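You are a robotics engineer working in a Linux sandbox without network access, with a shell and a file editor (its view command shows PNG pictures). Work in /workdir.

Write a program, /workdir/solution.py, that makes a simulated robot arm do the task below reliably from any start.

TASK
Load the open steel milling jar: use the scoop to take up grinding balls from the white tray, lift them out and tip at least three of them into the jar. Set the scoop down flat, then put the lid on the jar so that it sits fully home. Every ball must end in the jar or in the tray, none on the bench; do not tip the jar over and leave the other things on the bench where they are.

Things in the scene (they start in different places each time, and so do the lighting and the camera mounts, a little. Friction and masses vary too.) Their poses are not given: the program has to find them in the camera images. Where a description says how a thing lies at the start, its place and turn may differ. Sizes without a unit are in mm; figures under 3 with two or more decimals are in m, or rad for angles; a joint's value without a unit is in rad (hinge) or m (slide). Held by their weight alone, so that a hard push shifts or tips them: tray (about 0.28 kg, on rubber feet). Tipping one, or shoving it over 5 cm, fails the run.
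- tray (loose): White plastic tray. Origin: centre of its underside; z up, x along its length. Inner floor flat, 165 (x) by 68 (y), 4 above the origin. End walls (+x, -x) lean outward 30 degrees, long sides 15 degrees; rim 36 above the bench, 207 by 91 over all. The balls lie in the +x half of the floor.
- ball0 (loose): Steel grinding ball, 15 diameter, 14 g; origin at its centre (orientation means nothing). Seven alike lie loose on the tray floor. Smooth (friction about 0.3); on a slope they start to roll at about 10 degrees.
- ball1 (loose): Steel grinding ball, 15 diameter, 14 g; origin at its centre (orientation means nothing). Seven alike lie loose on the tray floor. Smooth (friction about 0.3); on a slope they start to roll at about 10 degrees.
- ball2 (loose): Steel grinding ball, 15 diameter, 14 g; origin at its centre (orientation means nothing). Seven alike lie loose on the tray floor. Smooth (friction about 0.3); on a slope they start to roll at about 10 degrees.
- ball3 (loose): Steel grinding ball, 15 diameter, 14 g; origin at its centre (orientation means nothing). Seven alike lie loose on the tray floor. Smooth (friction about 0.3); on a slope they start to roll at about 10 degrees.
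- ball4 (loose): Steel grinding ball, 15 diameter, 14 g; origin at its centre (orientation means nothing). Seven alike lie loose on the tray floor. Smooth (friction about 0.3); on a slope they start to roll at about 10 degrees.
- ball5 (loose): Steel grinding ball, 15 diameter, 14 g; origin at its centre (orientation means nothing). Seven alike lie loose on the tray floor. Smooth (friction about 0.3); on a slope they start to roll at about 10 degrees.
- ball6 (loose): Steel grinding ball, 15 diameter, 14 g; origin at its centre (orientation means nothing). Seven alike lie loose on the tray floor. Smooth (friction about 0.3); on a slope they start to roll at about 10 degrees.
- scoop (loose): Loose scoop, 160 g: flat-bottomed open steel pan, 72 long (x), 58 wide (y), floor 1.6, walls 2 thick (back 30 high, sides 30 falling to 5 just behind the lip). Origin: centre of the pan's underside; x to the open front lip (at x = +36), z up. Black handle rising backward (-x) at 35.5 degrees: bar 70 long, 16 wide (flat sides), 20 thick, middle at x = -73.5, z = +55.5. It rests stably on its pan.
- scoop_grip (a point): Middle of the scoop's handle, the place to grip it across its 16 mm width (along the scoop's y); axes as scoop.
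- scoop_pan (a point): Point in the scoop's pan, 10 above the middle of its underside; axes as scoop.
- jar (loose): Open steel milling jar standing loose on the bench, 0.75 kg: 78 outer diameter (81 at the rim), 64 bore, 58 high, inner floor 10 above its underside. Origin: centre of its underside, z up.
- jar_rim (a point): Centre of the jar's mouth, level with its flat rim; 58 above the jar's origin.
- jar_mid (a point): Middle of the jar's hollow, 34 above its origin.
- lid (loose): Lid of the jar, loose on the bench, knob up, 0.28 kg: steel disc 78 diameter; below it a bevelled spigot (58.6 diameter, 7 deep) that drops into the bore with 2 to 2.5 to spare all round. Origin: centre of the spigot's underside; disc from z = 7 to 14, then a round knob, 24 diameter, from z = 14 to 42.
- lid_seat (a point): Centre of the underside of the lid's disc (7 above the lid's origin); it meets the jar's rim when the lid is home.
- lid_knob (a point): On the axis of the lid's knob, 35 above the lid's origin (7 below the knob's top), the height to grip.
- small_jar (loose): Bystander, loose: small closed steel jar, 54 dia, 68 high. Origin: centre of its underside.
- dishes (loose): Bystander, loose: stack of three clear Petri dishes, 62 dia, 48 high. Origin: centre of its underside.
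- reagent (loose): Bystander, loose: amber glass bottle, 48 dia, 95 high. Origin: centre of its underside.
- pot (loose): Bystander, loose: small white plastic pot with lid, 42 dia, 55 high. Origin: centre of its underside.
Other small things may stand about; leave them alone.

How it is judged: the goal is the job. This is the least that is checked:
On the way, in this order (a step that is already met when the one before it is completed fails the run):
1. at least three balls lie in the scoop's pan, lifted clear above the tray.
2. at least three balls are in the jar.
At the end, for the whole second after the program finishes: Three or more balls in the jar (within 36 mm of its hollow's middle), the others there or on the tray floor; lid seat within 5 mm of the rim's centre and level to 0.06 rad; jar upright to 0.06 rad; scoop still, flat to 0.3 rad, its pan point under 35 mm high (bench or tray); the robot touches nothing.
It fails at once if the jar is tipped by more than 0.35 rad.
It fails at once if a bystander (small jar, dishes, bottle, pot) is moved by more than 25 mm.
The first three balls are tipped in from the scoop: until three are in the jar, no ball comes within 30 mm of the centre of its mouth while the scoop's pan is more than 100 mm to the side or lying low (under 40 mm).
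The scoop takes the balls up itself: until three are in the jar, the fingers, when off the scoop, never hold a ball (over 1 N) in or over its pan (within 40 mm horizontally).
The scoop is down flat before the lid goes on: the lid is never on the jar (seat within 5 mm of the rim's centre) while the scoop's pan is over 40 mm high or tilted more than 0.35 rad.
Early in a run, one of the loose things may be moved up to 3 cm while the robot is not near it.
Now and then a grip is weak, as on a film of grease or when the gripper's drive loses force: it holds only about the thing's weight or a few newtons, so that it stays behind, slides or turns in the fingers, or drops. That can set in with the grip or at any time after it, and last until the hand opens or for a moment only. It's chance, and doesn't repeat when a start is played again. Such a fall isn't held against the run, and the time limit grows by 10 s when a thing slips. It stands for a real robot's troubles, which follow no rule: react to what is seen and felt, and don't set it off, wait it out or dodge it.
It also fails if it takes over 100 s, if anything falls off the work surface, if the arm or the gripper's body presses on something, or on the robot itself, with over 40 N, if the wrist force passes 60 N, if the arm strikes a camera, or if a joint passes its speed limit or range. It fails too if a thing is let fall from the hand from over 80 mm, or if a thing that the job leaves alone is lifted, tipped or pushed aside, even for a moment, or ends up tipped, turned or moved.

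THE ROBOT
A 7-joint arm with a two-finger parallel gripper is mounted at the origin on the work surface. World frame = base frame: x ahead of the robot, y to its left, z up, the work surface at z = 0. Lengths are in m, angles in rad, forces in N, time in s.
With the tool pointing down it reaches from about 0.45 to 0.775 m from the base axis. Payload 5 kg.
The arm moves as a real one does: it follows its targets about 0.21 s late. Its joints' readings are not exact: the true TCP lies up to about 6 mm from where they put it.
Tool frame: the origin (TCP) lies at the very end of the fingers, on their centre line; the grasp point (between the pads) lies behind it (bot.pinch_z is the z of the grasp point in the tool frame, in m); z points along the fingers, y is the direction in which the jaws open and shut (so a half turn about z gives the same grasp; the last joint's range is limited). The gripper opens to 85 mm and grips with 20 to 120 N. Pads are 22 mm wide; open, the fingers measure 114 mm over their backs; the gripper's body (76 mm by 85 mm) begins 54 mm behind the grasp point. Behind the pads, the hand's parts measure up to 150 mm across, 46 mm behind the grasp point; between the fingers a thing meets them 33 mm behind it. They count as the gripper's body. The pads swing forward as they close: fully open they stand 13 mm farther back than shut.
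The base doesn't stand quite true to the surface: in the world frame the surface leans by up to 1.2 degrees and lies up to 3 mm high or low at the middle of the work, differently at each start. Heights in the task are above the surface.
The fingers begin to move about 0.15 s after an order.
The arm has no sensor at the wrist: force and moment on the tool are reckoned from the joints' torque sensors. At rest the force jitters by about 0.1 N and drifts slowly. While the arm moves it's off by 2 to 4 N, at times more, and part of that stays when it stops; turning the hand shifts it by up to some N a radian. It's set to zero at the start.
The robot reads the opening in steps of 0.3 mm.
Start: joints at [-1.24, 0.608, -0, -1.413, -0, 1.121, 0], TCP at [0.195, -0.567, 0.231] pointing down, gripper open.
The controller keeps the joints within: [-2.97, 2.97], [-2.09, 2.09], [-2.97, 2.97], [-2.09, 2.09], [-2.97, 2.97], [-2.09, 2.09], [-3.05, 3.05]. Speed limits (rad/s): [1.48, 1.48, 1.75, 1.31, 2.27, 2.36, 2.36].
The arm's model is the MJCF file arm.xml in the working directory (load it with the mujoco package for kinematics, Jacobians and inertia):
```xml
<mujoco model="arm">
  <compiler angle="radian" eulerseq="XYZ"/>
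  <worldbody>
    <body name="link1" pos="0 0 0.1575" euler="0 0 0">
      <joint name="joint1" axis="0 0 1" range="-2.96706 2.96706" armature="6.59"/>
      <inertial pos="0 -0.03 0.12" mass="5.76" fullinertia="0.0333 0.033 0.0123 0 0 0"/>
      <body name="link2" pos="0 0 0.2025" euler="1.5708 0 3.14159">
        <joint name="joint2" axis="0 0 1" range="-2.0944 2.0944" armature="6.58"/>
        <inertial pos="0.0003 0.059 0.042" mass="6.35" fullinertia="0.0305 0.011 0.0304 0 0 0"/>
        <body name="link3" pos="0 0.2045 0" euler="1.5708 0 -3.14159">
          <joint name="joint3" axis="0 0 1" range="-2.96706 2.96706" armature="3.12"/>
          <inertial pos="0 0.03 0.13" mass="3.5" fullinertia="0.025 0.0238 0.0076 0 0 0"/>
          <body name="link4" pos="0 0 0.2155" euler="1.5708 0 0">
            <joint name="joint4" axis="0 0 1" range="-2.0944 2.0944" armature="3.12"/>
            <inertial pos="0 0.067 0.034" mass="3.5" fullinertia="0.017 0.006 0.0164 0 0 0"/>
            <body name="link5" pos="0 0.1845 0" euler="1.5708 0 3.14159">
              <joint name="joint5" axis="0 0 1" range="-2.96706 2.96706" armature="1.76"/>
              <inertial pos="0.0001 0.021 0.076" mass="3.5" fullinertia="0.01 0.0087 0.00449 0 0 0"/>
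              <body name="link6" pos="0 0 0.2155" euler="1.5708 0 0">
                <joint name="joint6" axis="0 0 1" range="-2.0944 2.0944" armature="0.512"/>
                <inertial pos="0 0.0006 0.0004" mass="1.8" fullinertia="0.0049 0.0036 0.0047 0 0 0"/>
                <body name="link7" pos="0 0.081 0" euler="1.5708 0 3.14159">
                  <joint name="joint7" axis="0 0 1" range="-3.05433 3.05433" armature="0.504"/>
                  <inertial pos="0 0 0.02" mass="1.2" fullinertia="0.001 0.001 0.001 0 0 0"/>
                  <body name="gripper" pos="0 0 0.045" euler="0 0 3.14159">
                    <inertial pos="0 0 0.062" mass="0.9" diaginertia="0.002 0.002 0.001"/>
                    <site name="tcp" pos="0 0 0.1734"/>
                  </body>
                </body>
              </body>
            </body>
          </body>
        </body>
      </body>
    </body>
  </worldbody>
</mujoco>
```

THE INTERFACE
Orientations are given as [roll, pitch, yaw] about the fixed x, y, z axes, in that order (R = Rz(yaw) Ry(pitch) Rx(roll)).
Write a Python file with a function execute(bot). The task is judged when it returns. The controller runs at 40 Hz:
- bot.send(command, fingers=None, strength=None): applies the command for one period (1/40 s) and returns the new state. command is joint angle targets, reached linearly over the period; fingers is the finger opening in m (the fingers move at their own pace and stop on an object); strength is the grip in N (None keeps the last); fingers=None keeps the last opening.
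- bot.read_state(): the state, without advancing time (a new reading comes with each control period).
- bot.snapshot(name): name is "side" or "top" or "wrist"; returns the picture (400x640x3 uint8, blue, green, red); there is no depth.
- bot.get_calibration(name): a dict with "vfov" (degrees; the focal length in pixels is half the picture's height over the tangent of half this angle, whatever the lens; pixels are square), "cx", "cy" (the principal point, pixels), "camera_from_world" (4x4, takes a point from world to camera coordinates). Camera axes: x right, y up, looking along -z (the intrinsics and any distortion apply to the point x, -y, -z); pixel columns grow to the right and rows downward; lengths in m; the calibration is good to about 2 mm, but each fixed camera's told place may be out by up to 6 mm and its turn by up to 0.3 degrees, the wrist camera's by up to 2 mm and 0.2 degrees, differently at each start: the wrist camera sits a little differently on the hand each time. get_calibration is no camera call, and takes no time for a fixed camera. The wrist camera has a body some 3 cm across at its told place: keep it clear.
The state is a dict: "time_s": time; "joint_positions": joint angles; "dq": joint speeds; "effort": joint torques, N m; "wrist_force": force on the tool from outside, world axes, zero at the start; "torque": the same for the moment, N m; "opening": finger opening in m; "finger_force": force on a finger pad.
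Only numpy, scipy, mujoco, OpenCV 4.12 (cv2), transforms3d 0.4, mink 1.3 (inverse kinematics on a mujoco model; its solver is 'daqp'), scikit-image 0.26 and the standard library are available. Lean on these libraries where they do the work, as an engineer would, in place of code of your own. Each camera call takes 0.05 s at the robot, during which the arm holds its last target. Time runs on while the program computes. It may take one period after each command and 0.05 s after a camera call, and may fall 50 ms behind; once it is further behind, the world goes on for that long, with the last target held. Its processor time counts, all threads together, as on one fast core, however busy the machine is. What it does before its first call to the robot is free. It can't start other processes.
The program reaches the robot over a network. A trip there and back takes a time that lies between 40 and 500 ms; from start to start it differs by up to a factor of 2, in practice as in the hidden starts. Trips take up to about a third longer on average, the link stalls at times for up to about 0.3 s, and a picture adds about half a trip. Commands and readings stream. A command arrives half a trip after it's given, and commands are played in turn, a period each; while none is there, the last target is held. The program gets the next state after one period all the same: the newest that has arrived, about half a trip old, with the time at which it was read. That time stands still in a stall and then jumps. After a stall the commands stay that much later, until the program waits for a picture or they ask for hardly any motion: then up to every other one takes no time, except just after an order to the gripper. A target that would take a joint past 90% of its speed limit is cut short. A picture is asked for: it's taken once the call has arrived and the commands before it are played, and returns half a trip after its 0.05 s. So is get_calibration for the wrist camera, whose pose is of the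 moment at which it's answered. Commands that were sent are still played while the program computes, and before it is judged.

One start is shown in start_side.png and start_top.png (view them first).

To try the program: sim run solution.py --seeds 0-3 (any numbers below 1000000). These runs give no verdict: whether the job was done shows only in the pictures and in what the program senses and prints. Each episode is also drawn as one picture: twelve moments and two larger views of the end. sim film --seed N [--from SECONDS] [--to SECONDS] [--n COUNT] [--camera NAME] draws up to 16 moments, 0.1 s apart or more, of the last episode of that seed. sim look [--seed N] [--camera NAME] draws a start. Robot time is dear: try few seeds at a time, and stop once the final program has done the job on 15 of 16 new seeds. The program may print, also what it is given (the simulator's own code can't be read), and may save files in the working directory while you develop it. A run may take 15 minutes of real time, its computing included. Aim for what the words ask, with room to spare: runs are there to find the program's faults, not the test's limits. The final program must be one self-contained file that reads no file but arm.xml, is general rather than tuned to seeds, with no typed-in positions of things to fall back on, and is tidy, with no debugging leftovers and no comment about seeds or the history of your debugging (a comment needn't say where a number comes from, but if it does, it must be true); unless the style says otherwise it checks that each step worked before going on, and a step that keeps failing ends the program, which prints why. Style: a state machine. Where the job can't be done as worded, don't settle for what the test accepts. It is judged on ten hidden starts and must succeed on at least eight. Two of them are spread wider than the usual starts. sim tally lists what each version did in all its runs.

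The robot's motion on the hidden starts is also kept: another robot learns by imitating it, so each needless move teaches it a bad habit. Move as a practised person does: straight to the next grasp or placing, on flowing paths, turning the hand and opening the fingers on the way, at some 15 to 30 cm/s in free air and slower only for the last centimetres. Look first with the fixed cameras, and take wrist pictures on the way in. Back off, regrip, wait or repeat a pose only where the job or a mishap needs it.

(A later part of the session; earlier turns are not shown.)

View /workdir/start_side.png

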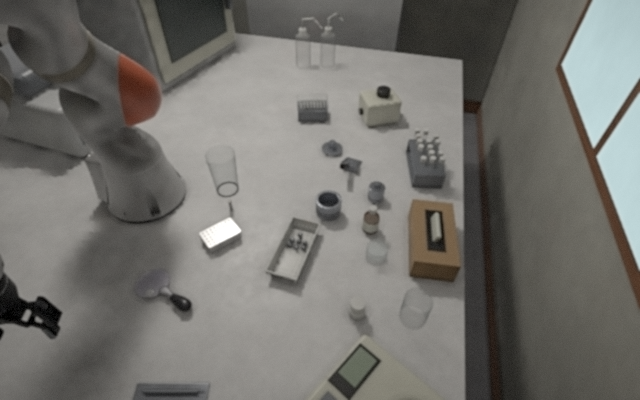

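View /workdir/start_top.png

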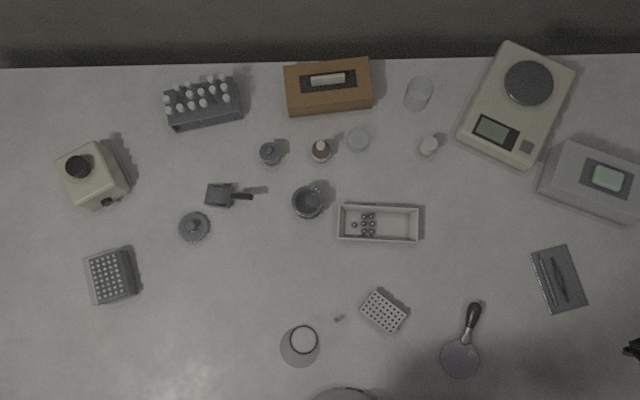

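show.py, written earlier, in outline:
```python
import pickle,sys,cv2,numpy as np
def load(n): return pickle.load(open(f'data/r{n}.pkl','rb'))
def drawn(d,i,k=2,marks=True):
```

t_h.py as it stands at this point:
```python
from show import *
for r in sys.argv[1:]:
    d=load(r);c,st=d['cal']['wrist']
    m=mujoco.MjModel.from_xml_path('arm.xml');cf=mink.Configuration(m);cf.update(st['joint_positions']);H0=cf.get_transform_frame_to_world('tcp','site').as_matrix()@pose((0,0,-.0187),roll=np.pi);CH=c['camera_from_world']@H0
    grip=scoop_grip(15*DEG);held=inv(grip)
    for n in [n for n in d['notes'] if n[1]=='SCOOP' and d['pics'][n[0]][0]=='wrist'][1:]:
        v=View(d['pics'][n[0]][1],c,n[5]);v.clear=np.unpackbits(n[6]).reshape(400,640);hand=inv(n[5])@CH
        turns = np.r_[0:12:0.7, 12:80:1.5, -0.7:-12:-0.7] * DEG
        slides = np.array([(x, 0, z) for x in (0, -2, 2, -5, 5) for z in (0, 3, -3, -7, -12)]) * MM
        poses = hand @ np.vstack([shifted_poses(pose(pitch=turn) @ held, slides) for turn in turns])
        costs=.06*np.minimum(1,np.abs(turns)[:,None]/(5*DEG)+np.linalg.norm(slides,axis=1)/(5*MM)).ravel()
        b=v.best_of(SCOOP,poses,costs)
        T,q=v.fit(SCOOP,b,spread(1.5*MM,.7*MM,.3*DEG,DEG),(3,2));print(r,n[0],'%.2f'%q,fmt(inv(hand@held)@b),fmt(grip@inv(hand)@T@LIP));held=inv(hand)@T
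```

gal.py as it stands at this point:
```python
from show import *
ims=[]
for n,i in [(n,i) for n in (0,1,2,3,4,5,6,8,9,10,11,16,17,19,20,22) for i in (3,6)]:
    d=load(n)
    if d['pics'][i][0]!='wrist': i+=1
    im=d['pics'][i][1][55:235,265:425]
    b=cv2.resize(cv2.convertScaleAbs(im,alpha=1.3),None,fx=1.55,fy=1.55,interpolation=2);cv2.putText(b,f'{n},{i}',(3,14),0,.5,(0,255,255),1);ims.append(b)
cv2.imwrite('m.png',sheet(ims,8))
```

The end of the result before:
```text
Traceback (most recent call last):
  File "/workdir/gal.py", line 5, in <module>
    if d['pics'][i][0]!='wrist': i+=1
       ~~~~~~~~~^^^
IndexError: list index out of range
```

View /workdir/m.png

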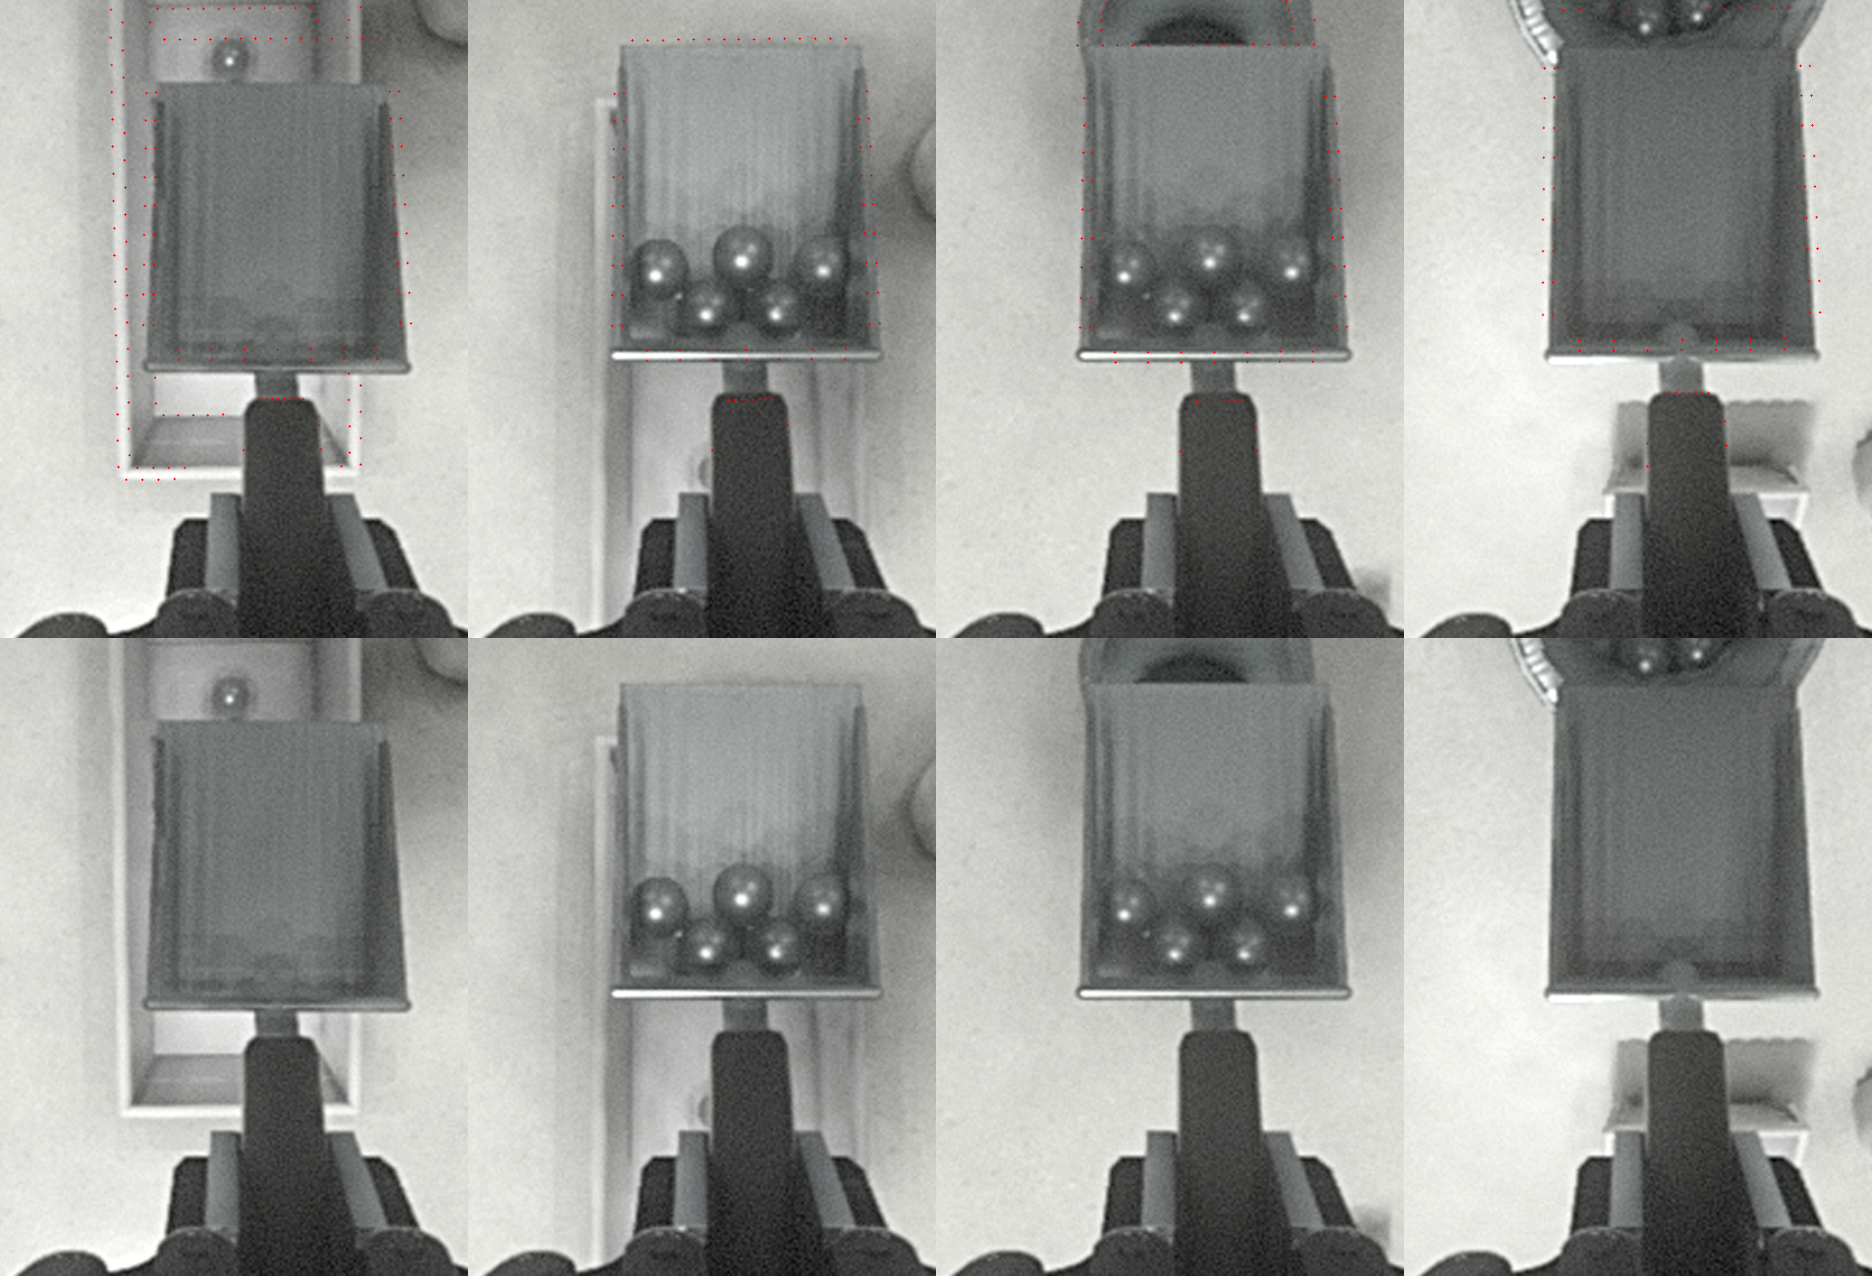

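```bash
cd /workdir && sed -i 's/(0,1,2,3,4,5,6,8,9,10,11,16,17,19,20,22)/(3,4,5,6,7,8,9,10,11,16,17,18,19,20,21,22)/; s/for i in (3,6)/for i in (1,3,6)/; s/im=d\[.pics.\]\[i\]\[1\]\[55:235,265:425\]/im=d["pics"][i][1][55:235,265:425] if i>1 else d["pics"][i][1][100:300,230:408]/; s/None,fx=1.55,fy=1.55/(220,248)/; s/sheet(ims,8)/sheet(ims,9)/' gal.py; python gal.py
```

View /workdir/m.png

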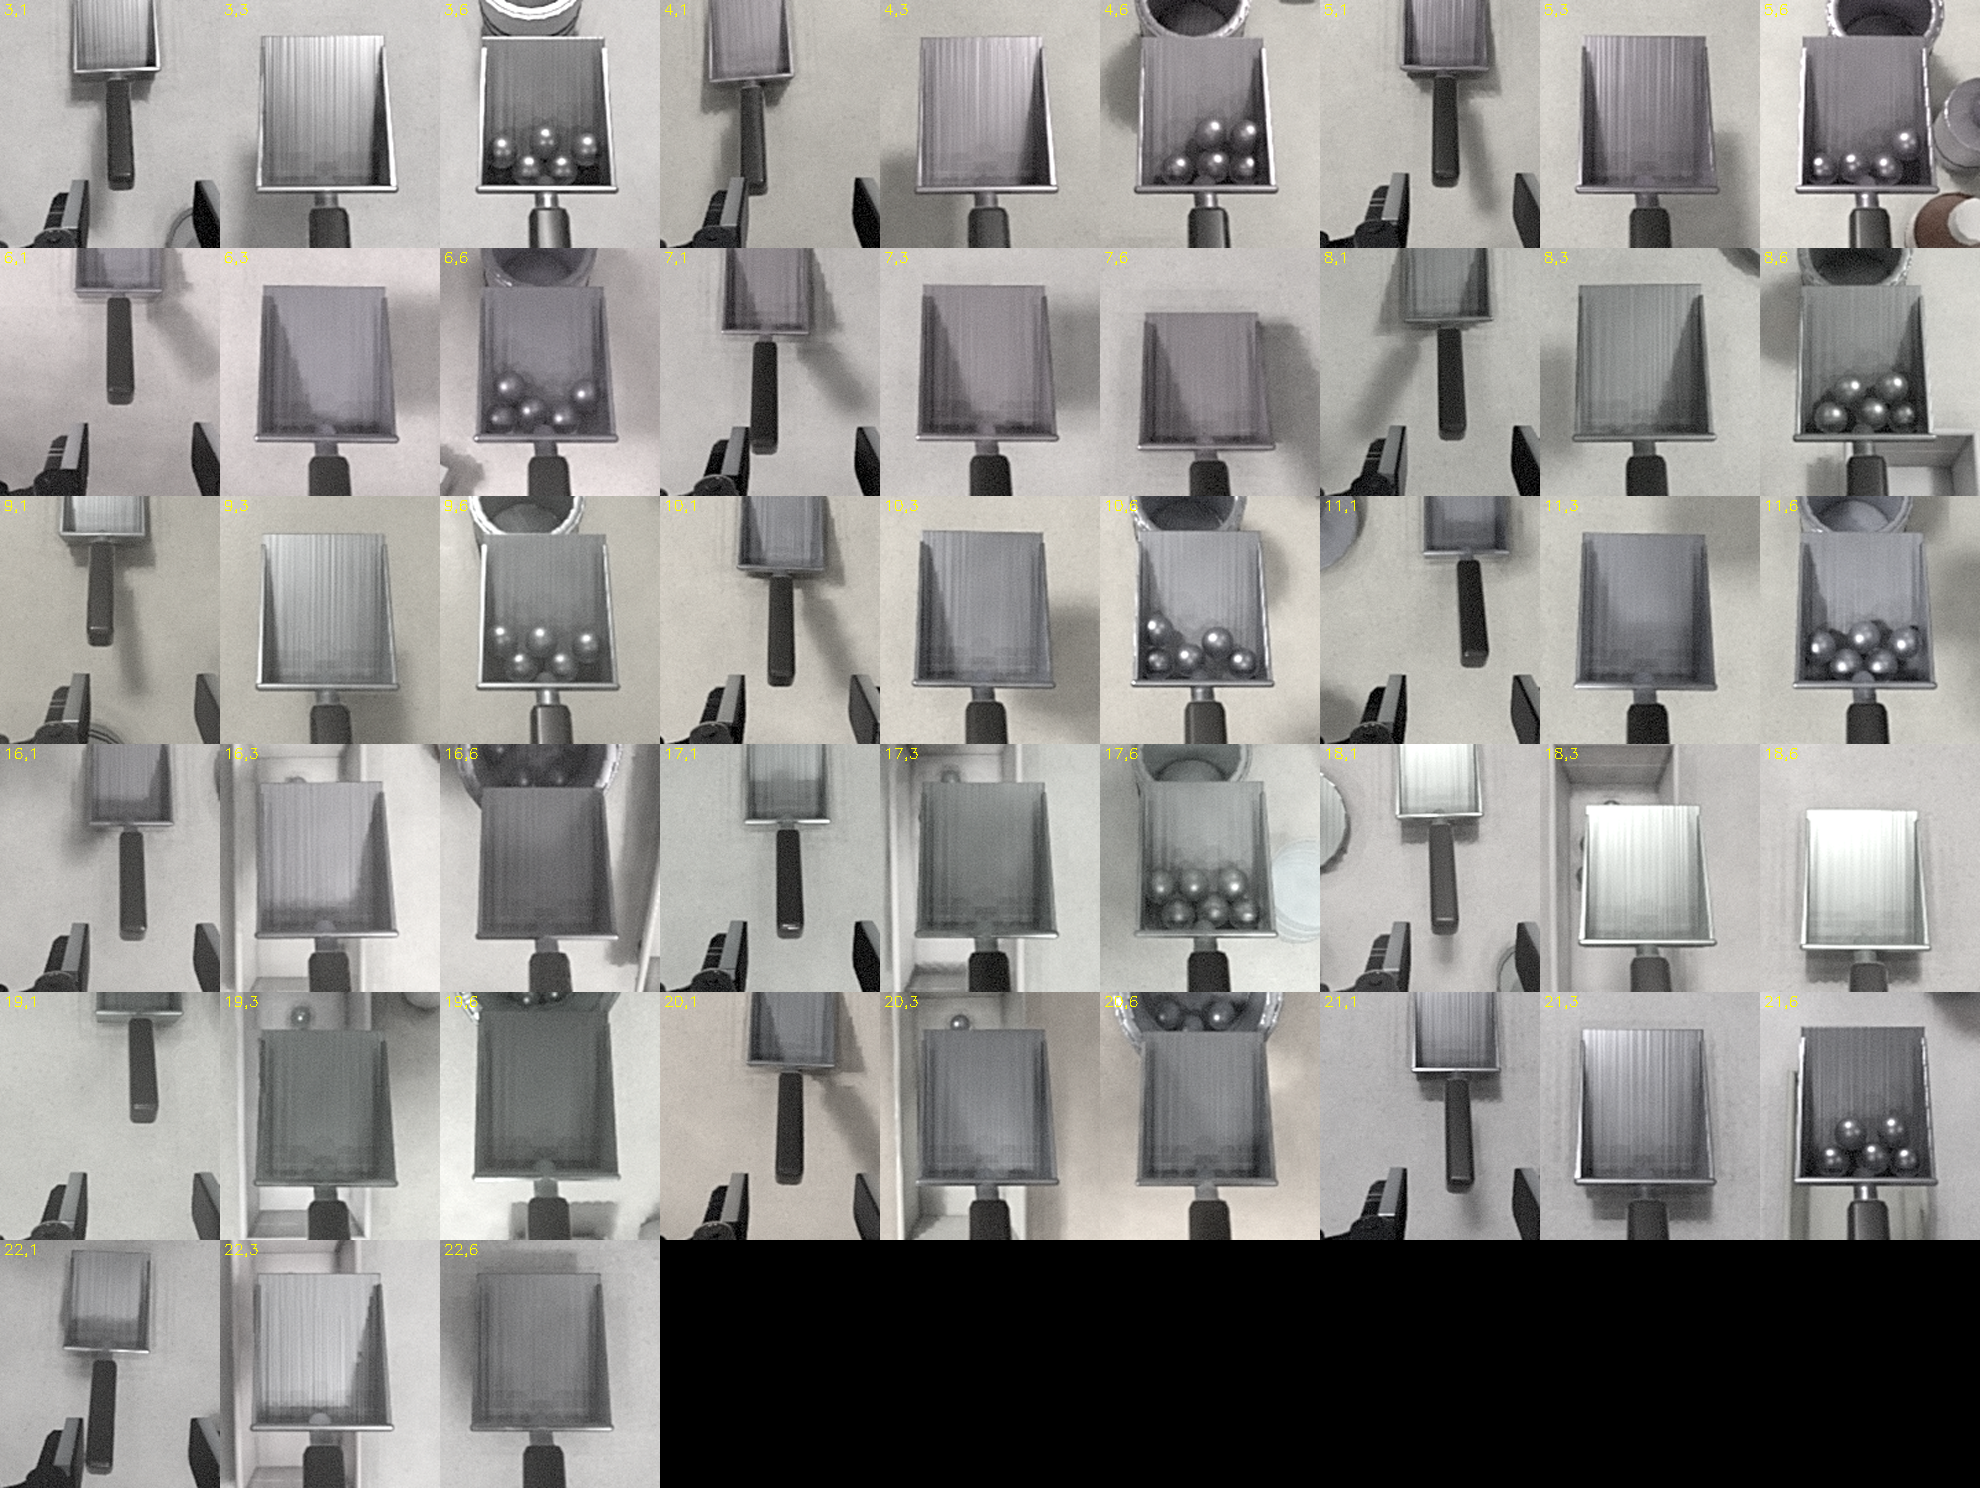

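```bash
cd /workdir && cat > t_h.py <<'EOF'
from show import *
import time
cfg=mink.Configuration(mujoco.MjModel.from_xml_path('arm.xml'))
def cases(runs):
    for n in runs:
        d=load(n);cal,st=d['cal']['wrist']
        def H(s):
            cfg.update(s['joint_positions']);return cfg.get_transform_frame_to_world('tcp','site').as_matrix()@pose((0,0,-0.0187),roll=np.pi)
        g=next(l[2] for l in d['log'] if l[2]['opening']<.017);lean=round(-pitch_of(H(g))/DEG/5)*5*DEG
        seen=set()
        for x in d['notes']:
            i=x[0];p=d['pics'][i]
            if x[1]!='SCOOP' or p[0]!='wrist' or i in seen or not .012<p[2]['opening']<.019: continue
            seen.add(i)
            v=View(p[1],cal,x[5]);v.clear=np.unpackbits(x[6]).reshape(400,640)
            yield n,i,v,H(p[2]),scoop_grip(lean)
def outline(kind):
    def f(eye):
        left, right = (-7 if side * eye[1] > 8 * MM else 7 for side in (1, -1))
        e=[line((36, -27, 1), (36, 27, 1), 0, 3.5),
             line(on_handle(-30, 7.4, left), on_handle(30, 7.4, left), -1, 5),
             line(on_handle(30, -7.4, right), on_handle(-30, -7.4, right), -1, 5),handle_end(eye, -33), handle_end(eye, 35)]
        for hw,back,shade,sp in kind:
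            e += [line((26, hw, 7), (-32, hw, 29), shade,sp), line((back, 25, 30), (back, -25, 30), shade,sp), line((-32, -hw, 29), (26, -hw, 7), shade,sp)]
        return np.vstack(e)
    return Shape(f)
V=dict(lit=SCOOP,dull=outline([(29,-36.3,-1,4)]),either=outline([(29,-36.3,0,4)]))
def measure(view,hand,held,shape):
    turns = np.r_[0:12:0.7, 12:80:1.5, -0.7:-12:-0.7] * DEG
    slides = np.array([(x, 0, z) for x in (0, -2, 2, -5, 5) for z in (0, 3, -3, -7, -12, -17, -22)]) * MM
    poses = hand @ np.vstack([shifted_poses(pose(pitch=turn) @ held, slides) for turn in turns])
    change = np.abs(turns)[:, None] / (5 * DEG) + np.linalg.norm(slides, axis=1) / (5 * MM)
    s = view.best_of(shape, poses, 0.06 * np.minimum(change, 1).ravel())
    return view.fit(shape, s, spread(1.5 * MM, 0.7 * MM, 0.3 * DEG, DEG), (3, 2))
if __name__=='__main__':
  for n,i,v,hand,grip in cases(range(3,23)):
    out=[]
    for k,s in V.items():
        T,q=measure(v,hand,inv(grip),s);sl=grip@inv(hand)@T;lip=(sl@LIP)[:3,3]*1e3
        out.append(f"{k} q{q:.2f} {lip[0]-36:5.1f} {lip[1]:4.1f} {lip[2]:5.1f} p{pitch_of(sl)/DEG:5.1f}")
    print(f"{n:2d} {i:2d}",*out,sep=' | ')
EOF
python t_h.py
```

```text
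 3  3 | lit q0.88  -0.0 -0.1  -0.1 p -0.1 | dull q0.76   1.9  0.7  -6.6 p -0.1 | either q0.96   0.2 -0.0  -0.0 p -0.1
 3  4 | lit q0.88   0.5 -0.2   0.7 p -0.7 | dull q0.56   2.2  0.4  -8.8 p  1.3 | either q0.97   0.7  0.0   0.5 p -0.6
 3  5 | lit q0.95  -0.6 -0.6  -1.9 p  0.8 | dull q0.64   1.6  0.1  -9.6 p  1.9 | either q0.86   1.6  0.1  -9.6 p  1.9
 3  6 | lit q0.86   0.2 -0.6  -0.2 p -0.2 | dull q0.71   1.6  0.0  -9.6 p  1.9 | either q0.93   1.7  0.0  -9.8 p  1.9
 3  7 | lit q0.84   0.2 -0.6  -0.3 p -0.1 | dull q0.68   1.7  0.1  -9.6 p  1.9 | either q0.92   1.7 -0.0  -9.8 p  1.9
 3  8 | lit q0.58  -0.6 -0.4  -0.4 p  0.5 | dull q0.81  -1.0 -0.5   0.9 p -0.8 | either q0.96  -0.4 -0.6  -0.5 p  0.1
 4  3 | lit q0.87  -0.1 -0.0  -0.2 p  0.0 | dull q0.78   1.8  0.8  -6.7 p -0.0 | either q0.94   0.0  0.1  -0.2 p  0.0
 4  4 | lit q0.87  -0.1  0.1  -0.2 p -0.0 | dull q0.72   2.0  0.9  -6.6 p -0.1 | either q0.86   0.0  0.0  -0.1 p  0.0
 4  5 | lit q0.90  -0.0 -0.3  -0.7 p  0.1 | dull q0.85   2.1  0.8  -8.3 p  1.3 | either q0.93   0.0 -0.2  -0.4 p  0.1
 4  6 | lit q0.92   0.1 -0.2  -0.4 p -0.0 | dull q0.67   2.0  0.7  -8.7 p  1.3 | either q0.90   0.1 -0.4  -0.3 p -0.1
 4  7 | lit q0.68  -0.9 -0.2  -1.3 p  0.6 | dull q0.60  -0.9  0.3  -1.2 p  0.7 | either q0.91  -0.7  0.1  -1.6 p  0.6
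 5  3 | lit q0.64  -0.0 -0.4   0.6 p -0.3 | dull q0.57  -0.6 -0.3   2.9 p -0.0 | either q0.91   0.1 -0.8   0.6 p -0.3
 5  4 | lit q0.88   0.1 -0.7   0.2 p -0.2 | dull q0.67  -4.2 -0.6 -24.4 p  3.5 | either q0.90   2.0 -0.2  -4.5 p -4.2
 5  5 | lit q0.88   0.1 -0.7  -0.3 p -0.1 | dull q0.56   2.5  0.1  -8.2 p  1.2 | either q0.94   1.8  0.0  -5.5 p -3.6
 5  6 | lit q0.90   0.2 -0.4  -0.0 p -0.2 | dull q0.57   2.7  0.6  -7.3 p  0.6 | either q0.93   0.2 -0.1  -0.0 p -0.2
 5  7 | lit q0.50  -0.7 -0.0  -0.8 p  0.5 | dull q0.66  -0.7 -1.2  -0.9 p  0.5 | either q0.84  -0.7 -1.1  -1.0 p  0.5
 6  3 | lit q0.64  -0.4  1.1   0.0 p  0.0 | dull q0.80  -1.1 -0.9   1.3 p  0.6 | either q0.99  -0.4 -1.2  -0.2 p  0.0
 6  4 | lit q0.66  -0.4 -0.3  -0.1 p  0.1 | dull q0.81  -1.2 -0.3   2.5 p  0.1 | either q0.89  -0.4 -0.8  -0.1 p  0.1
 6  5 | lit q0.74  -0.6 -0.1  -0.7 p  0.5 | dull q0.71   2.4 -0.2  -9.7 p -1.4 | either q0.97  -0.5 -0.3  -0.8 p  0.6
 6  6 | lit q0.62  -0.8 -0.2  -1.1 p  0.7 | dull q0.84  -1.5 -0.2   1.0 p  0.7 | either q0.83  -0.9 -0.3  -1.0 p  0.7
 6  7 | lit q0.68  -1.2  0.2  -1.8 p  0.9 | dull q0.80  -1.4  0.0  -2.4 p  1.2 | either q0.81  -1.4  0.0  -2.4 p  1.2
 7  3 | lit q0.74  -0.1  0.8   0.1 p  0.0 | dull q0.76  -0.8 -0.8   2.1 p  0.1 | either q0.87  -0.1 -1.0  -0.2 p -0.0
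 7  4 | lit q0.76  -8.9 -0.4 -14.4 p  7.7 | dull q0.69  -8.5 -0.2 -15.0 p 10.6 | either q0.77  -9.1  0.2 -12.0 p  8.4
 7  5 | lit q0.66  -8.4 -0.2 -13.3 p  7.0 | dull q0.69  -8.5 -0.2 -14.9 p 10.5 | either q0.81  -9.1  0.3 -11.9 p  8.4
 7  6 | lit q0.67  -8.5  0.3 -16.0 p  6.6 | dull q0.74  -5.9  0.0 -26.9 p  4.9 | either q0.90  -8.5 -0.4 -19.6 p  6.7
 7  9 | lit q0.72  -0.4  0.3   0.1 p  0.0 | dull q0.60   1.7 -1.1  -6.0 p -3.5 | either q0.96  -0.4 -1.7  -0.2 p -0.0
 7 10 | lit q0.74  -0.3 -0.9   0.2 p -0.1 | dull q0.67  -1.0 -0.6   2.9 p  0.1 | either q0.77  -1.0 -0.5   2.9 p  0.1
 7 11 | lit q0.74  -0.1 -0.4   0.1 p -0.1 | dull q0.69  -0.8 -0.3   2.8 p  0.1 | either q0.79  -0.2 -1.0   0.3 p -0.0
 7 12 | lit q0.71  -0.1 -0.1   0.1 p -0.0 | dull q0.68   2.5 -0.1  -8.8 p  1.2 | either q0.82   1.7 -0.2  -5.7 p -3.7
 7 13 | lit q0.71  -0.8 -0.5  -1.2 p  0.6 | dull q0.73  -1.6 -0.3   1.1 p  0.8 | either q0.77  -1.5 -0.3   1.1 p  0.7
 8  3 | lit q0.61  -0.0  0.7   0.4 p -0.2 | dull q0.82   0.0  0.8   0.0 p -0.2 | either q0.94   0.1  0.9  -0.1 p -0.2
 8  4 | lit q0.70  -0.0  0.6  -0.2 p -0.1 | dull q0.71   5.4 -0.4 -16.9 p  0.6 | either q0.91   5.6 -0.4 -17.1 p  0.6
 8  5 | lit q0.83  -0.1  0.3  -0.6 p  0.0 | dull q0.85   5.3 -0.5 -17.2 p  0.6 | either q0.91   5.3 -0.5 -17.2 p  0.6
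 8  6 | lit q0.72  -0.1  0.3  -0.5 p -0.0 | dull q0.85   5.2 -0.5 -17.2 p  0.6 | either q0.92   1.6  0.8  -6.2 p -3.6
 8  7 | lit q0.59  -0.9  0.5  -1.5 p  0.7 | dull q0.85   0.2  0.4  -4.3 p  0.8 | either q0.97  -0.9  0.7  -1.8 p  0.6
 9  3 | lit q0.87  -0.9 -0.4  -0.8 p  0.5 | dull q0.62  -5.2 -0.3 -25.6 p  4.1 | either q0.91  -0.7 -0.3  -1.4 p  0.5
 9  4 | lit q0.91  -0.2 -0.7   0.2 p -0.1 | dull q0.51  -3.0  0.1  -5.3 p  2.8 | either q0.99   0.0 -0.6  -0.4 p -0.1
 9  5 | lit q0.99  -0.4 -0.8  -0.4 p  0.1 | dull q0.68   1.0  0.2  -4.8 p  1.4 | either q0.92   1.4 -0.4  -5.7 p -3.4
 9  6 | lit q0.88  -0.3 -0.9   0.0 p -0.0 | dull q0.61   1.1  0.3  -4.9 p  1.4 | either q0.89   1.5 -0.4  -5.6 p -3.5
 9  7 | lit q0.55  -1.3 -0.1  -1.7 p  1.1 | dull q0.72   0.1 -0.4  -4.8 p  0.8 | either q0.99  -1.2 -1.0  -1.5 p  1.1
10  3 | lit q0.61   0.8  0.3   0.7 p -0.5 | dull q0.77   0.5 -0.1  -0.2 p -0.1 | either q0.92   0.7 -0.2   0.4 p -0.5
10  4 | lit q0.74   0.8  0.5   0.6 p -0.5 | dull q0.79   3.8 -0.2  -9.7 p -4.3 | either q0.88   6.3 -0.2 -16.2 p  0.1
10  5 | lit q0.72   2.7  0.2  -4.7 p -4.2 | dull q0.52   0.7 -0.4   1.2 p -0.7 | either q0.82   2.0  0.1  -3.1 p -2.3
10  6 | lit q0.69   2.6  0.1  -4.9 p -4.1 | dull q0.61   0.4 -0.4  -0.0 p -0.1 | either q0.82   1.3 -0.1  -1.7 p -0.9
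10  7 | lit q0.58   0.4 -0.7  -0.2 p  0.1 | dull q0.72   1.6  0.1  -3.8 p -2.0 | either q0.83   0.3  1.0  -0.5 p  0.0
11  3 | lit q0.70  -0.3 -0.1   0.2 p -0.0 | dull q0.83  -0.3 -0.8  -0.1 p -0.0 | either q0.91  -0.3 -0.8  -0.1 p -0.0
11  4 | lit q0.68  -0.3 -0.4  -0.1 p  0.0 | dull q0.63   3.1  0.3   5.4 p -2.8 | either q0.93  -0.2 -0.8  -0.2 p  0.0
11  5 | lit q0.84   0.2  0.3   0.4 p -0.1 | dull q0.78   3.3 -0.7  -8.5 p -2.1 | either q0.79   0.2  0.5   0.4 p -0.1
11  6 | lit q0.73   0.1  0.2   0.3 p -0.0 | dull q0.93   3.2 -0.6  -8.6 p -2.1 | either q0.87   0.5 -0.1   1.3 p -0.6
11  7 | lit q0.66  -0.3  0.3  -0.3 p  0.1 | dull q0.84  -0.5  0.2  -0.9 p  0.4 | either q0.84  -0.5  0.2  -0.9 p  0.4
12  3 | lit q0.92  -0.2 -0.6   0.2 p -0.1 | dull q0.53  -3.0  0.1  -5.3 p  2.8 | either q0.97   0.0 -0.6  -0.4 p -0.1
12  4 | lit q0.97  -0.6 -0.8  -1.2 p  0.7 | dull q0.64   0.9  0.2  -5.3 p  1.6 | either q0.92   0.4 -0.3  -5.3 p -1.0
12 14 | lit q0.96  -0.6 -0.4  -1.4 p  0.7 | dull q0.57   1.5  0.0  -9.6 p  1.9 | either q0.96   1.3  0.1  -7.0 p -2.8
12 15 | lit q0.92  -0.6 -0.4  -1.4 p  0.7 | dull q0.49   1.4 -0.0  -9.7 p  1.9 | either q0.93   1.3  0.1  -7.0 p -2.8
12 16 | lit q0.93  -1.0 -0.8  -2.0 p  0.9 | dull q0.62   0.5  0.4  -6.6 p  2.3 | either q0.94   0.8 -0.3  -7.6 p -2.6
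12 17 | lit q0.86  -0.8 -0.8  -1.4 p  0.6 | dull q0.56   1.6  0.2  -6.8 p  0.0 | either q0.89   1.4 -0.2  -6.2 p -3.5
12 18 | lit q0.62  -1.0 -0.6  -1.0 p  0.6 | dull q0.79   0.8 -0.3  -6.4 p -0.6 | either q0.99  -0.9 -1.0  -1.1 p  0.6
13  3 | lit q0.67  -0.2 -0.4   0.0 p -0.0 | dull q0.58   3.1  0.1   5.5 p -2.9 | either q0.91  -0.2 -0.6   0.1 p  0.0
13  4 | lit q0.67  -5.9 -0.0 -24.7 p 10.6 | dull q0.70  12.1  0.5   5.7 p -5.6 | either q0.80  12.1  0.6   5.6 p -5.6
13  6 | lit q0.95  -1.4  0.2  -3.6 p  1.5 | dull q0.89   1.7 -0.6 -17.9 p  0.5 | either q0.97  -1.4  0.3  -3.5 p  1.5
13  8 | lit q0.89  -0.1  0.1  -0.3 p  0.1 | dull q0.85   2.9 -0.8  -9.8 p -1.5 | either q0.97  -0.0  0.2  -0.6 p  0.1
13  9 | lit q0.75  -0.1 -0.0  -0.1 p  0.1 | dull q0.89   2.8 -0.8  -9.9 p -1.4 | either q0.90   0.6 -0.2   1.3 p -0.7
13 10 | lit q0.67  -1.0  0.4  -1.7 p  0.8 | dull q0.87  -1.2  0.2  -2.3 p  1.1 | either q0.89  -1.2  0.2  -2.3 p  1.1
14  3 | lit q1.00  -0.4 -0.8   0.3 p -0.1 | dull q0.53  -3.2  0.1  -5.4 p  2.8 | either q0.99  -0.1 -0.7  -0.3 p -0.1
14  4 | lit q0.99  -0.8 -0.8  -1.0 p  0.6 | dull q0.67   0.8  0.2  -5.2 p  1.6 | either q0.59  -0.4 -0.3  -1.8 p  0.7
14 17 | lit q0.95  -0.7 -0.5  -1.2 p  0.6 | dull q0.62   1.5  0.2  -7.9 p  0.6 | either q0.90   1.2 -0.1  -6.9 p -2.9
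14 18 | lit q0.87  -0.7 -0.5  -1.3 p  0.7 | dull q0.57   1.5  0.1  -8.1 p  0.7 | either q0.90   1.1  0.0  -6.9 p -2.9
14 19 | lit q0.93  -0.8 -0.7  -1.4 p  0.6 | dull q0.71   0.7  0.6  -6.0 p  2.1 | either q0.93   1.1 -0.1  -6.9 p -2.8
14 20 | lit q0.86  -0.8 -0.7  -1.3 p  0.6 | dull q0.57   1.6  0.3  -6.7 p  0.0 | either q0.89   1.4 -0.1  -6.0 p -3.5
14 21 | lit q0.68  -1.5 -0.6   0.8 p  0.9 | dull q0.76   0.8 -0.3  -6.3 p -0.7 | either q0.96  -0.9 -1.1  -1.1 p  0.6
15  6 | lit q0.64  -5.1  0.3 -29.7 p 10.5 | dull q0.80  -4.5  0.6 -32.6 p  9.2 | either q0.89  -3.6  1.1 -37.0 p  8.9
15  7 | lit q0.54  -3.6 -0.7 -32.0 p  8.6 | dull q0.81  -4.5  0.6 -32.6 p  9.2 | either q0.91  -3.7  1.1 -37.0 p  8.9
15  8 | lit q0.64  -5.1  0.3 -29.6 p 10.5 | dull q0.70  -4.3  0.6 -32.5 p  9.2 | either q0.83  -3.1 -0.3 -36.1 p  7.9
15 11 | lit q0.70  -0.1  0.3  -0.2 p -0.1 | dull q0.61   6.3  0.1  13.5 p-10.6 | either q0.90   0.0  0.5  -0.1 p -0.0
15 12 | lit q0.78  -0.4  0.2  -1.2 p  0.5 | dull q0.81   4.2 -0.4 -14.9 p -3.6 | either q0.91   5.2 -0.6 -17.5 p  0.7
15 13 | lit q0.82  -0.3  0.3  -0.5 p -0.0 | dull q0.73   4.2 -0.5 -14.9 p -3.6 | either q0.93   1.5  0.7  -6.1 p -3.6
15 14 | lit q0.54  -1.0  0.6  -1.4 p  0.7 | dull q0.80   0.1  0.5  -4.3 p  0.8 | either q0.99  -1.0  0.8  -1.7 p  0.6
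16  3 | lit q0.54  -0.8 -0.4  -0.9 p  0.6 | dull q0.64  -0.4  0.6   0.0 p  0.1 | either q0.80  -0.8  0.3  -0.8 p  0.6
16  4 | lit q0.76  -1.1 -0.6  -1.1 p  0.7 | dull q0.78   0.3  0.6  -6.1 p  1.9 | either q0.99  -1.0 -0.4  -1.2 p  0.7
16  5 | lit q0.76  -1.1 -0.6  -1.3 p  0.7 | dull q0.85   0.2  0.6  -6.4 p  2.0 | either q0.81  -1.1  0.5  -1.6 p  0.7
16  6 | lit q0.62  -1.9 -0.7  -3.2 p  1.6 | dull q0.81  -2.0 -0.5  -3.8 p  2.0 | either q0.81  -2.0 -0.5  -3.8 p  2.0
17  3 | lit q0.57  -0.4 -0.4  -0.2 p  0.1 | dull q0.81  -0.4 -0.4  -0.3 p  0.1 | either q0.81  -0.5 -0.4  -0.3 p  0.1
17  4 | lit q0.70  -0.1 -0.2   0.1 p  0.0 | dull q0.78   2.9 -0.4  -9.6 p -1.5 | either q0.83  -0.2 -0.3   0.3 p  0.1
17  5 | lit q0.70  -0.6 -0.3  -1.0 p  0.7 | dull q0.82   1.4  0.2   2.7 p -1.5 | either q0.79   1.1  0.1   2.7 p -1.4
17  6 | lit q0.68  -0.3 -0.1   0.1 p  0.1 | dull q0.83   1.8  0.5   3.9 p -2.2 | either q0.93  -0.2 -0.1   0.1 p  0.1
17  7 | lit q0.61   0.0  0.3   0.1 p -0.0 | dull q0.90   0.2 -0.2  -0.0 p  0.0 | either q0.97   0.2 -0.1   0.0 p -0.0
18  3 | lit q0.61  -6.6 -0.4 -20.1 p  3.9 | dull q0.82  -7.1  0.3 -17.2 p  8.2 | either q0.93  -6.4 -0.8 -19.8 p  4.0
18  4 | lit q0.58  -6.5 -0.3 -20.2 p  3.9 | dull q0.77  -7.1  0.3 -17.2 p  8.2 | either q0.93  -6.4 -0.8 -19.8 p  4.0
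18  5 | lit q0.82  -8.3 -1.0 -13.0 p  6.9 | dull q0.82  -7.1 -0.1 -17.5 p  8.2 | either q0.81  -7.5  0.2 -14.9 p  5.8
18  8 | lit q0.63  12.9 -0.2  -6.1 p -7.7 | dull q0.66   4.8  0.3  15.1 p -7.7 | either q0.74  13.3  0.6  -7.1 p -4.2
18 10 | lit q0.73  15.7 -0.7 -10.3 p -4.9 | dull q0.00 -155.5  0.0 -58.0 p 79.5 | either q0.49  12.2 -0.3 -17.5 p -1.4
18 11 | lit q0.00 -149.8  0.0 -68.6 p 78.0 | dull q0.65   9.3  0.4  -0.1 p -2.8 | either q0.47  14.3  0.5 -13.4 p -3.5
18 12 | lit q0.50  13.4  0.1  -7.2 p -4.2 | dull q0.53  15.1  0.9 -11.8 p -4.2 | either q0.49  12.9 -0.0  -6.0 p -7.7
19  3 | lit q0.50   5.0  0.6  14.9 p -7.7 | dull q0.83  -0.5 -0.4   0.1 p -0.0 | either q0.86  -0.5 -0.4   0.2 p -0.0
19  4 | lit q0.53   4.4  0.4  13.7 p -5.5 | dull q0.79   7.0  0.7   7.0 p -9.8 | either q0.87   4.6  0.1  13.4 p -5.5
19  5 | lit q0.59   4.3  0.2  12.5 p -4.9 | dull q0.89   5.0 -0.2  10.4 p -3.5 | either q0.89   5.0 -0.2  10.4 p -3.5
19  6 | lit q0.51   8.4  0.8  23.7 p-11.9 | dull q0.97   4.5  0.0   9.7 p -4.9 | either q0.97   4.5  0.0   9.7 p -4.9
20  3 | lit q0.71  -0.2 -0.5   0.0 p -0.0 | dull q0.71  -1.0 -0.2   2.7 p  0.1 | either q0.79  -0.2 -0.5   0.2 p  0.0
20  4 | lit q0.71  -0.2 -0.4  -0.2 p  0.1 | dull q0.69  -1.0 -0.2   2.4 p  0.2 | either q0.80  -0.3 -0.7   0.0 p  0.0
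20  5 | lit q0.78  -0.1 -0.4   0.0 p -0.0 | dull q0.78   2.5 -0.0  -8.5 p  1.2 | either q0.94   1.7 -0.2  -5.5 p -3.6
20  6 | lit q0.72  -0.8 -0.5  -1.4 p  0.7 | dull q0.84  -0.9 -0.5  -1.3 p  0.6 | either q0.86  -0.9 -0.5  -1.3 p  0.6
21  3 | lit q0.80  -0.3  0.2  -0.3 p -0.1 | dull q0.85   3.1 -0.6 -11.2 p -3.5 | either q0.89  -0.0 -0.1  -0.2 p -0.0
21  5 | lit q0.86  -0.0 -0.1   0.6 p -0.1 | dull q0.80  -3.0 -1.1 -12.6 p  2.7 | either q0.99   1.0 -0.5   3.0 p -1.4
21  6 | lit q0.89   0.3  0.1   0.8 p -0.3 | dull q0.85   4.0 -0.7  -9.6 p -4.2 | either q1.00   0.4 -0.2   1.4 p -0.6
21  7 | lit q0.84   0.1  0.1   0.4 p -0.1 | dull q0.62   3.3 -0.2  -8.4 p -2.2 | either q0.93   0.3  0.2   0.2 p -0.1
21  8 | lit q0.47  -0.7  0.4  -0.4 p  0.4 | dull q0.81  -0.3 -0.4   0.1 p -0.0 | either q0.99  -0.4 -0.3   0.2 p -0.1
22  3 | lit q0.52   1.2 -0.5   2.1 p -1.3 | dull q0.44   4.1 -0.4  -9.1 p -4.3 | either q0.81   3.0 -0.3  -3.3 p -4.9
22  4 | lit q0.64   2.6 -0.5  -4.6 p -4.2 | dull q0.75   4.0  1.2  -9.3 p -4.1 | either q0.81   7.9  0.1 -17.3 p -2.0
22  5 | lit q0.59   3.0 -0.5  -3.3 p -4.9 | dull q0.74   4.0  1.3  -9.3 p -4.1 | either q0.77   7.9  0.1 -17.3 p -2.0
22  6 | lit q0.62   0.7 -0.8   0.1 p -0.1 | dull q0.86   2.1  0.6  -3.3 p -2.1 | either q0.92   2.1  0.6  -3.3 p -2.1
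22  9 | lit q0.60   0.3 -1.0   0.5 p -0.2 | dull q0.76   2.7  0.6  -2.1 p -2.7 | either q0.82   2.3 -0.5  -4.4 p -4.2
22 10 | lit q0.58   0.4 -0.9   0.4 p -0.1 | dull q0.60   2.8  0.6  -2.1 p -2.7 | either q0.79   2.4 -0.3  -4.3 p -4.3
22 11 | lit q0.58   2.5 -0.6  -4.5 p -4.2 | dull q0.79   3.4  0.6  -0.7 p -3.4 | either q0.85   8.3  0.3 -15.6 p -2.8
22 12 | lit q0.64   2.9 -0.4  -3.3 p -4.9 | dull q0.64   6.1  0.2   5.7 p -9.2 | either q0.76   8.2  0.1 -15.8 p -2.7
22 13 | lit q0.71   2.5 -0.6  -4.3 p -4.3 | dull q0.74   3.0  0.4  -0.7 p -3.4 | either q0.84   8.1  0.1 -15.8 p -2.7
22 14 | lit q0.64   2.6 -0.5  -4.2 p -4.3 | dull q0.68   3.1  0.5  -0.7 p -3.4 | either q0.79   7.8 -0.2 -16.9 p -2.1
22 15 | lit q0.72   2.5 -0.5  -4.4 p -4.3 | dull q0.74   3.1  0.6  -0.8 p -3.4 | either q0.81   8.2  0.3 -15.9 p -2.7
22 16 | lit q0.51   1.0 -0.6   1.5 p -0.8 | dull q0.53   4.4 -0.4  -6.3 p -5.7 | either q0.83   2.6 -0.0  -4.0 p -4.3
22 17 | lit q0.62   2.4 -0.6  -4.6 p -4.2 | dull q0.79   3.4  0.5  -0.8 p -3.4 | either q0.88   8.1  0.2 -15.8 p -2.7
```

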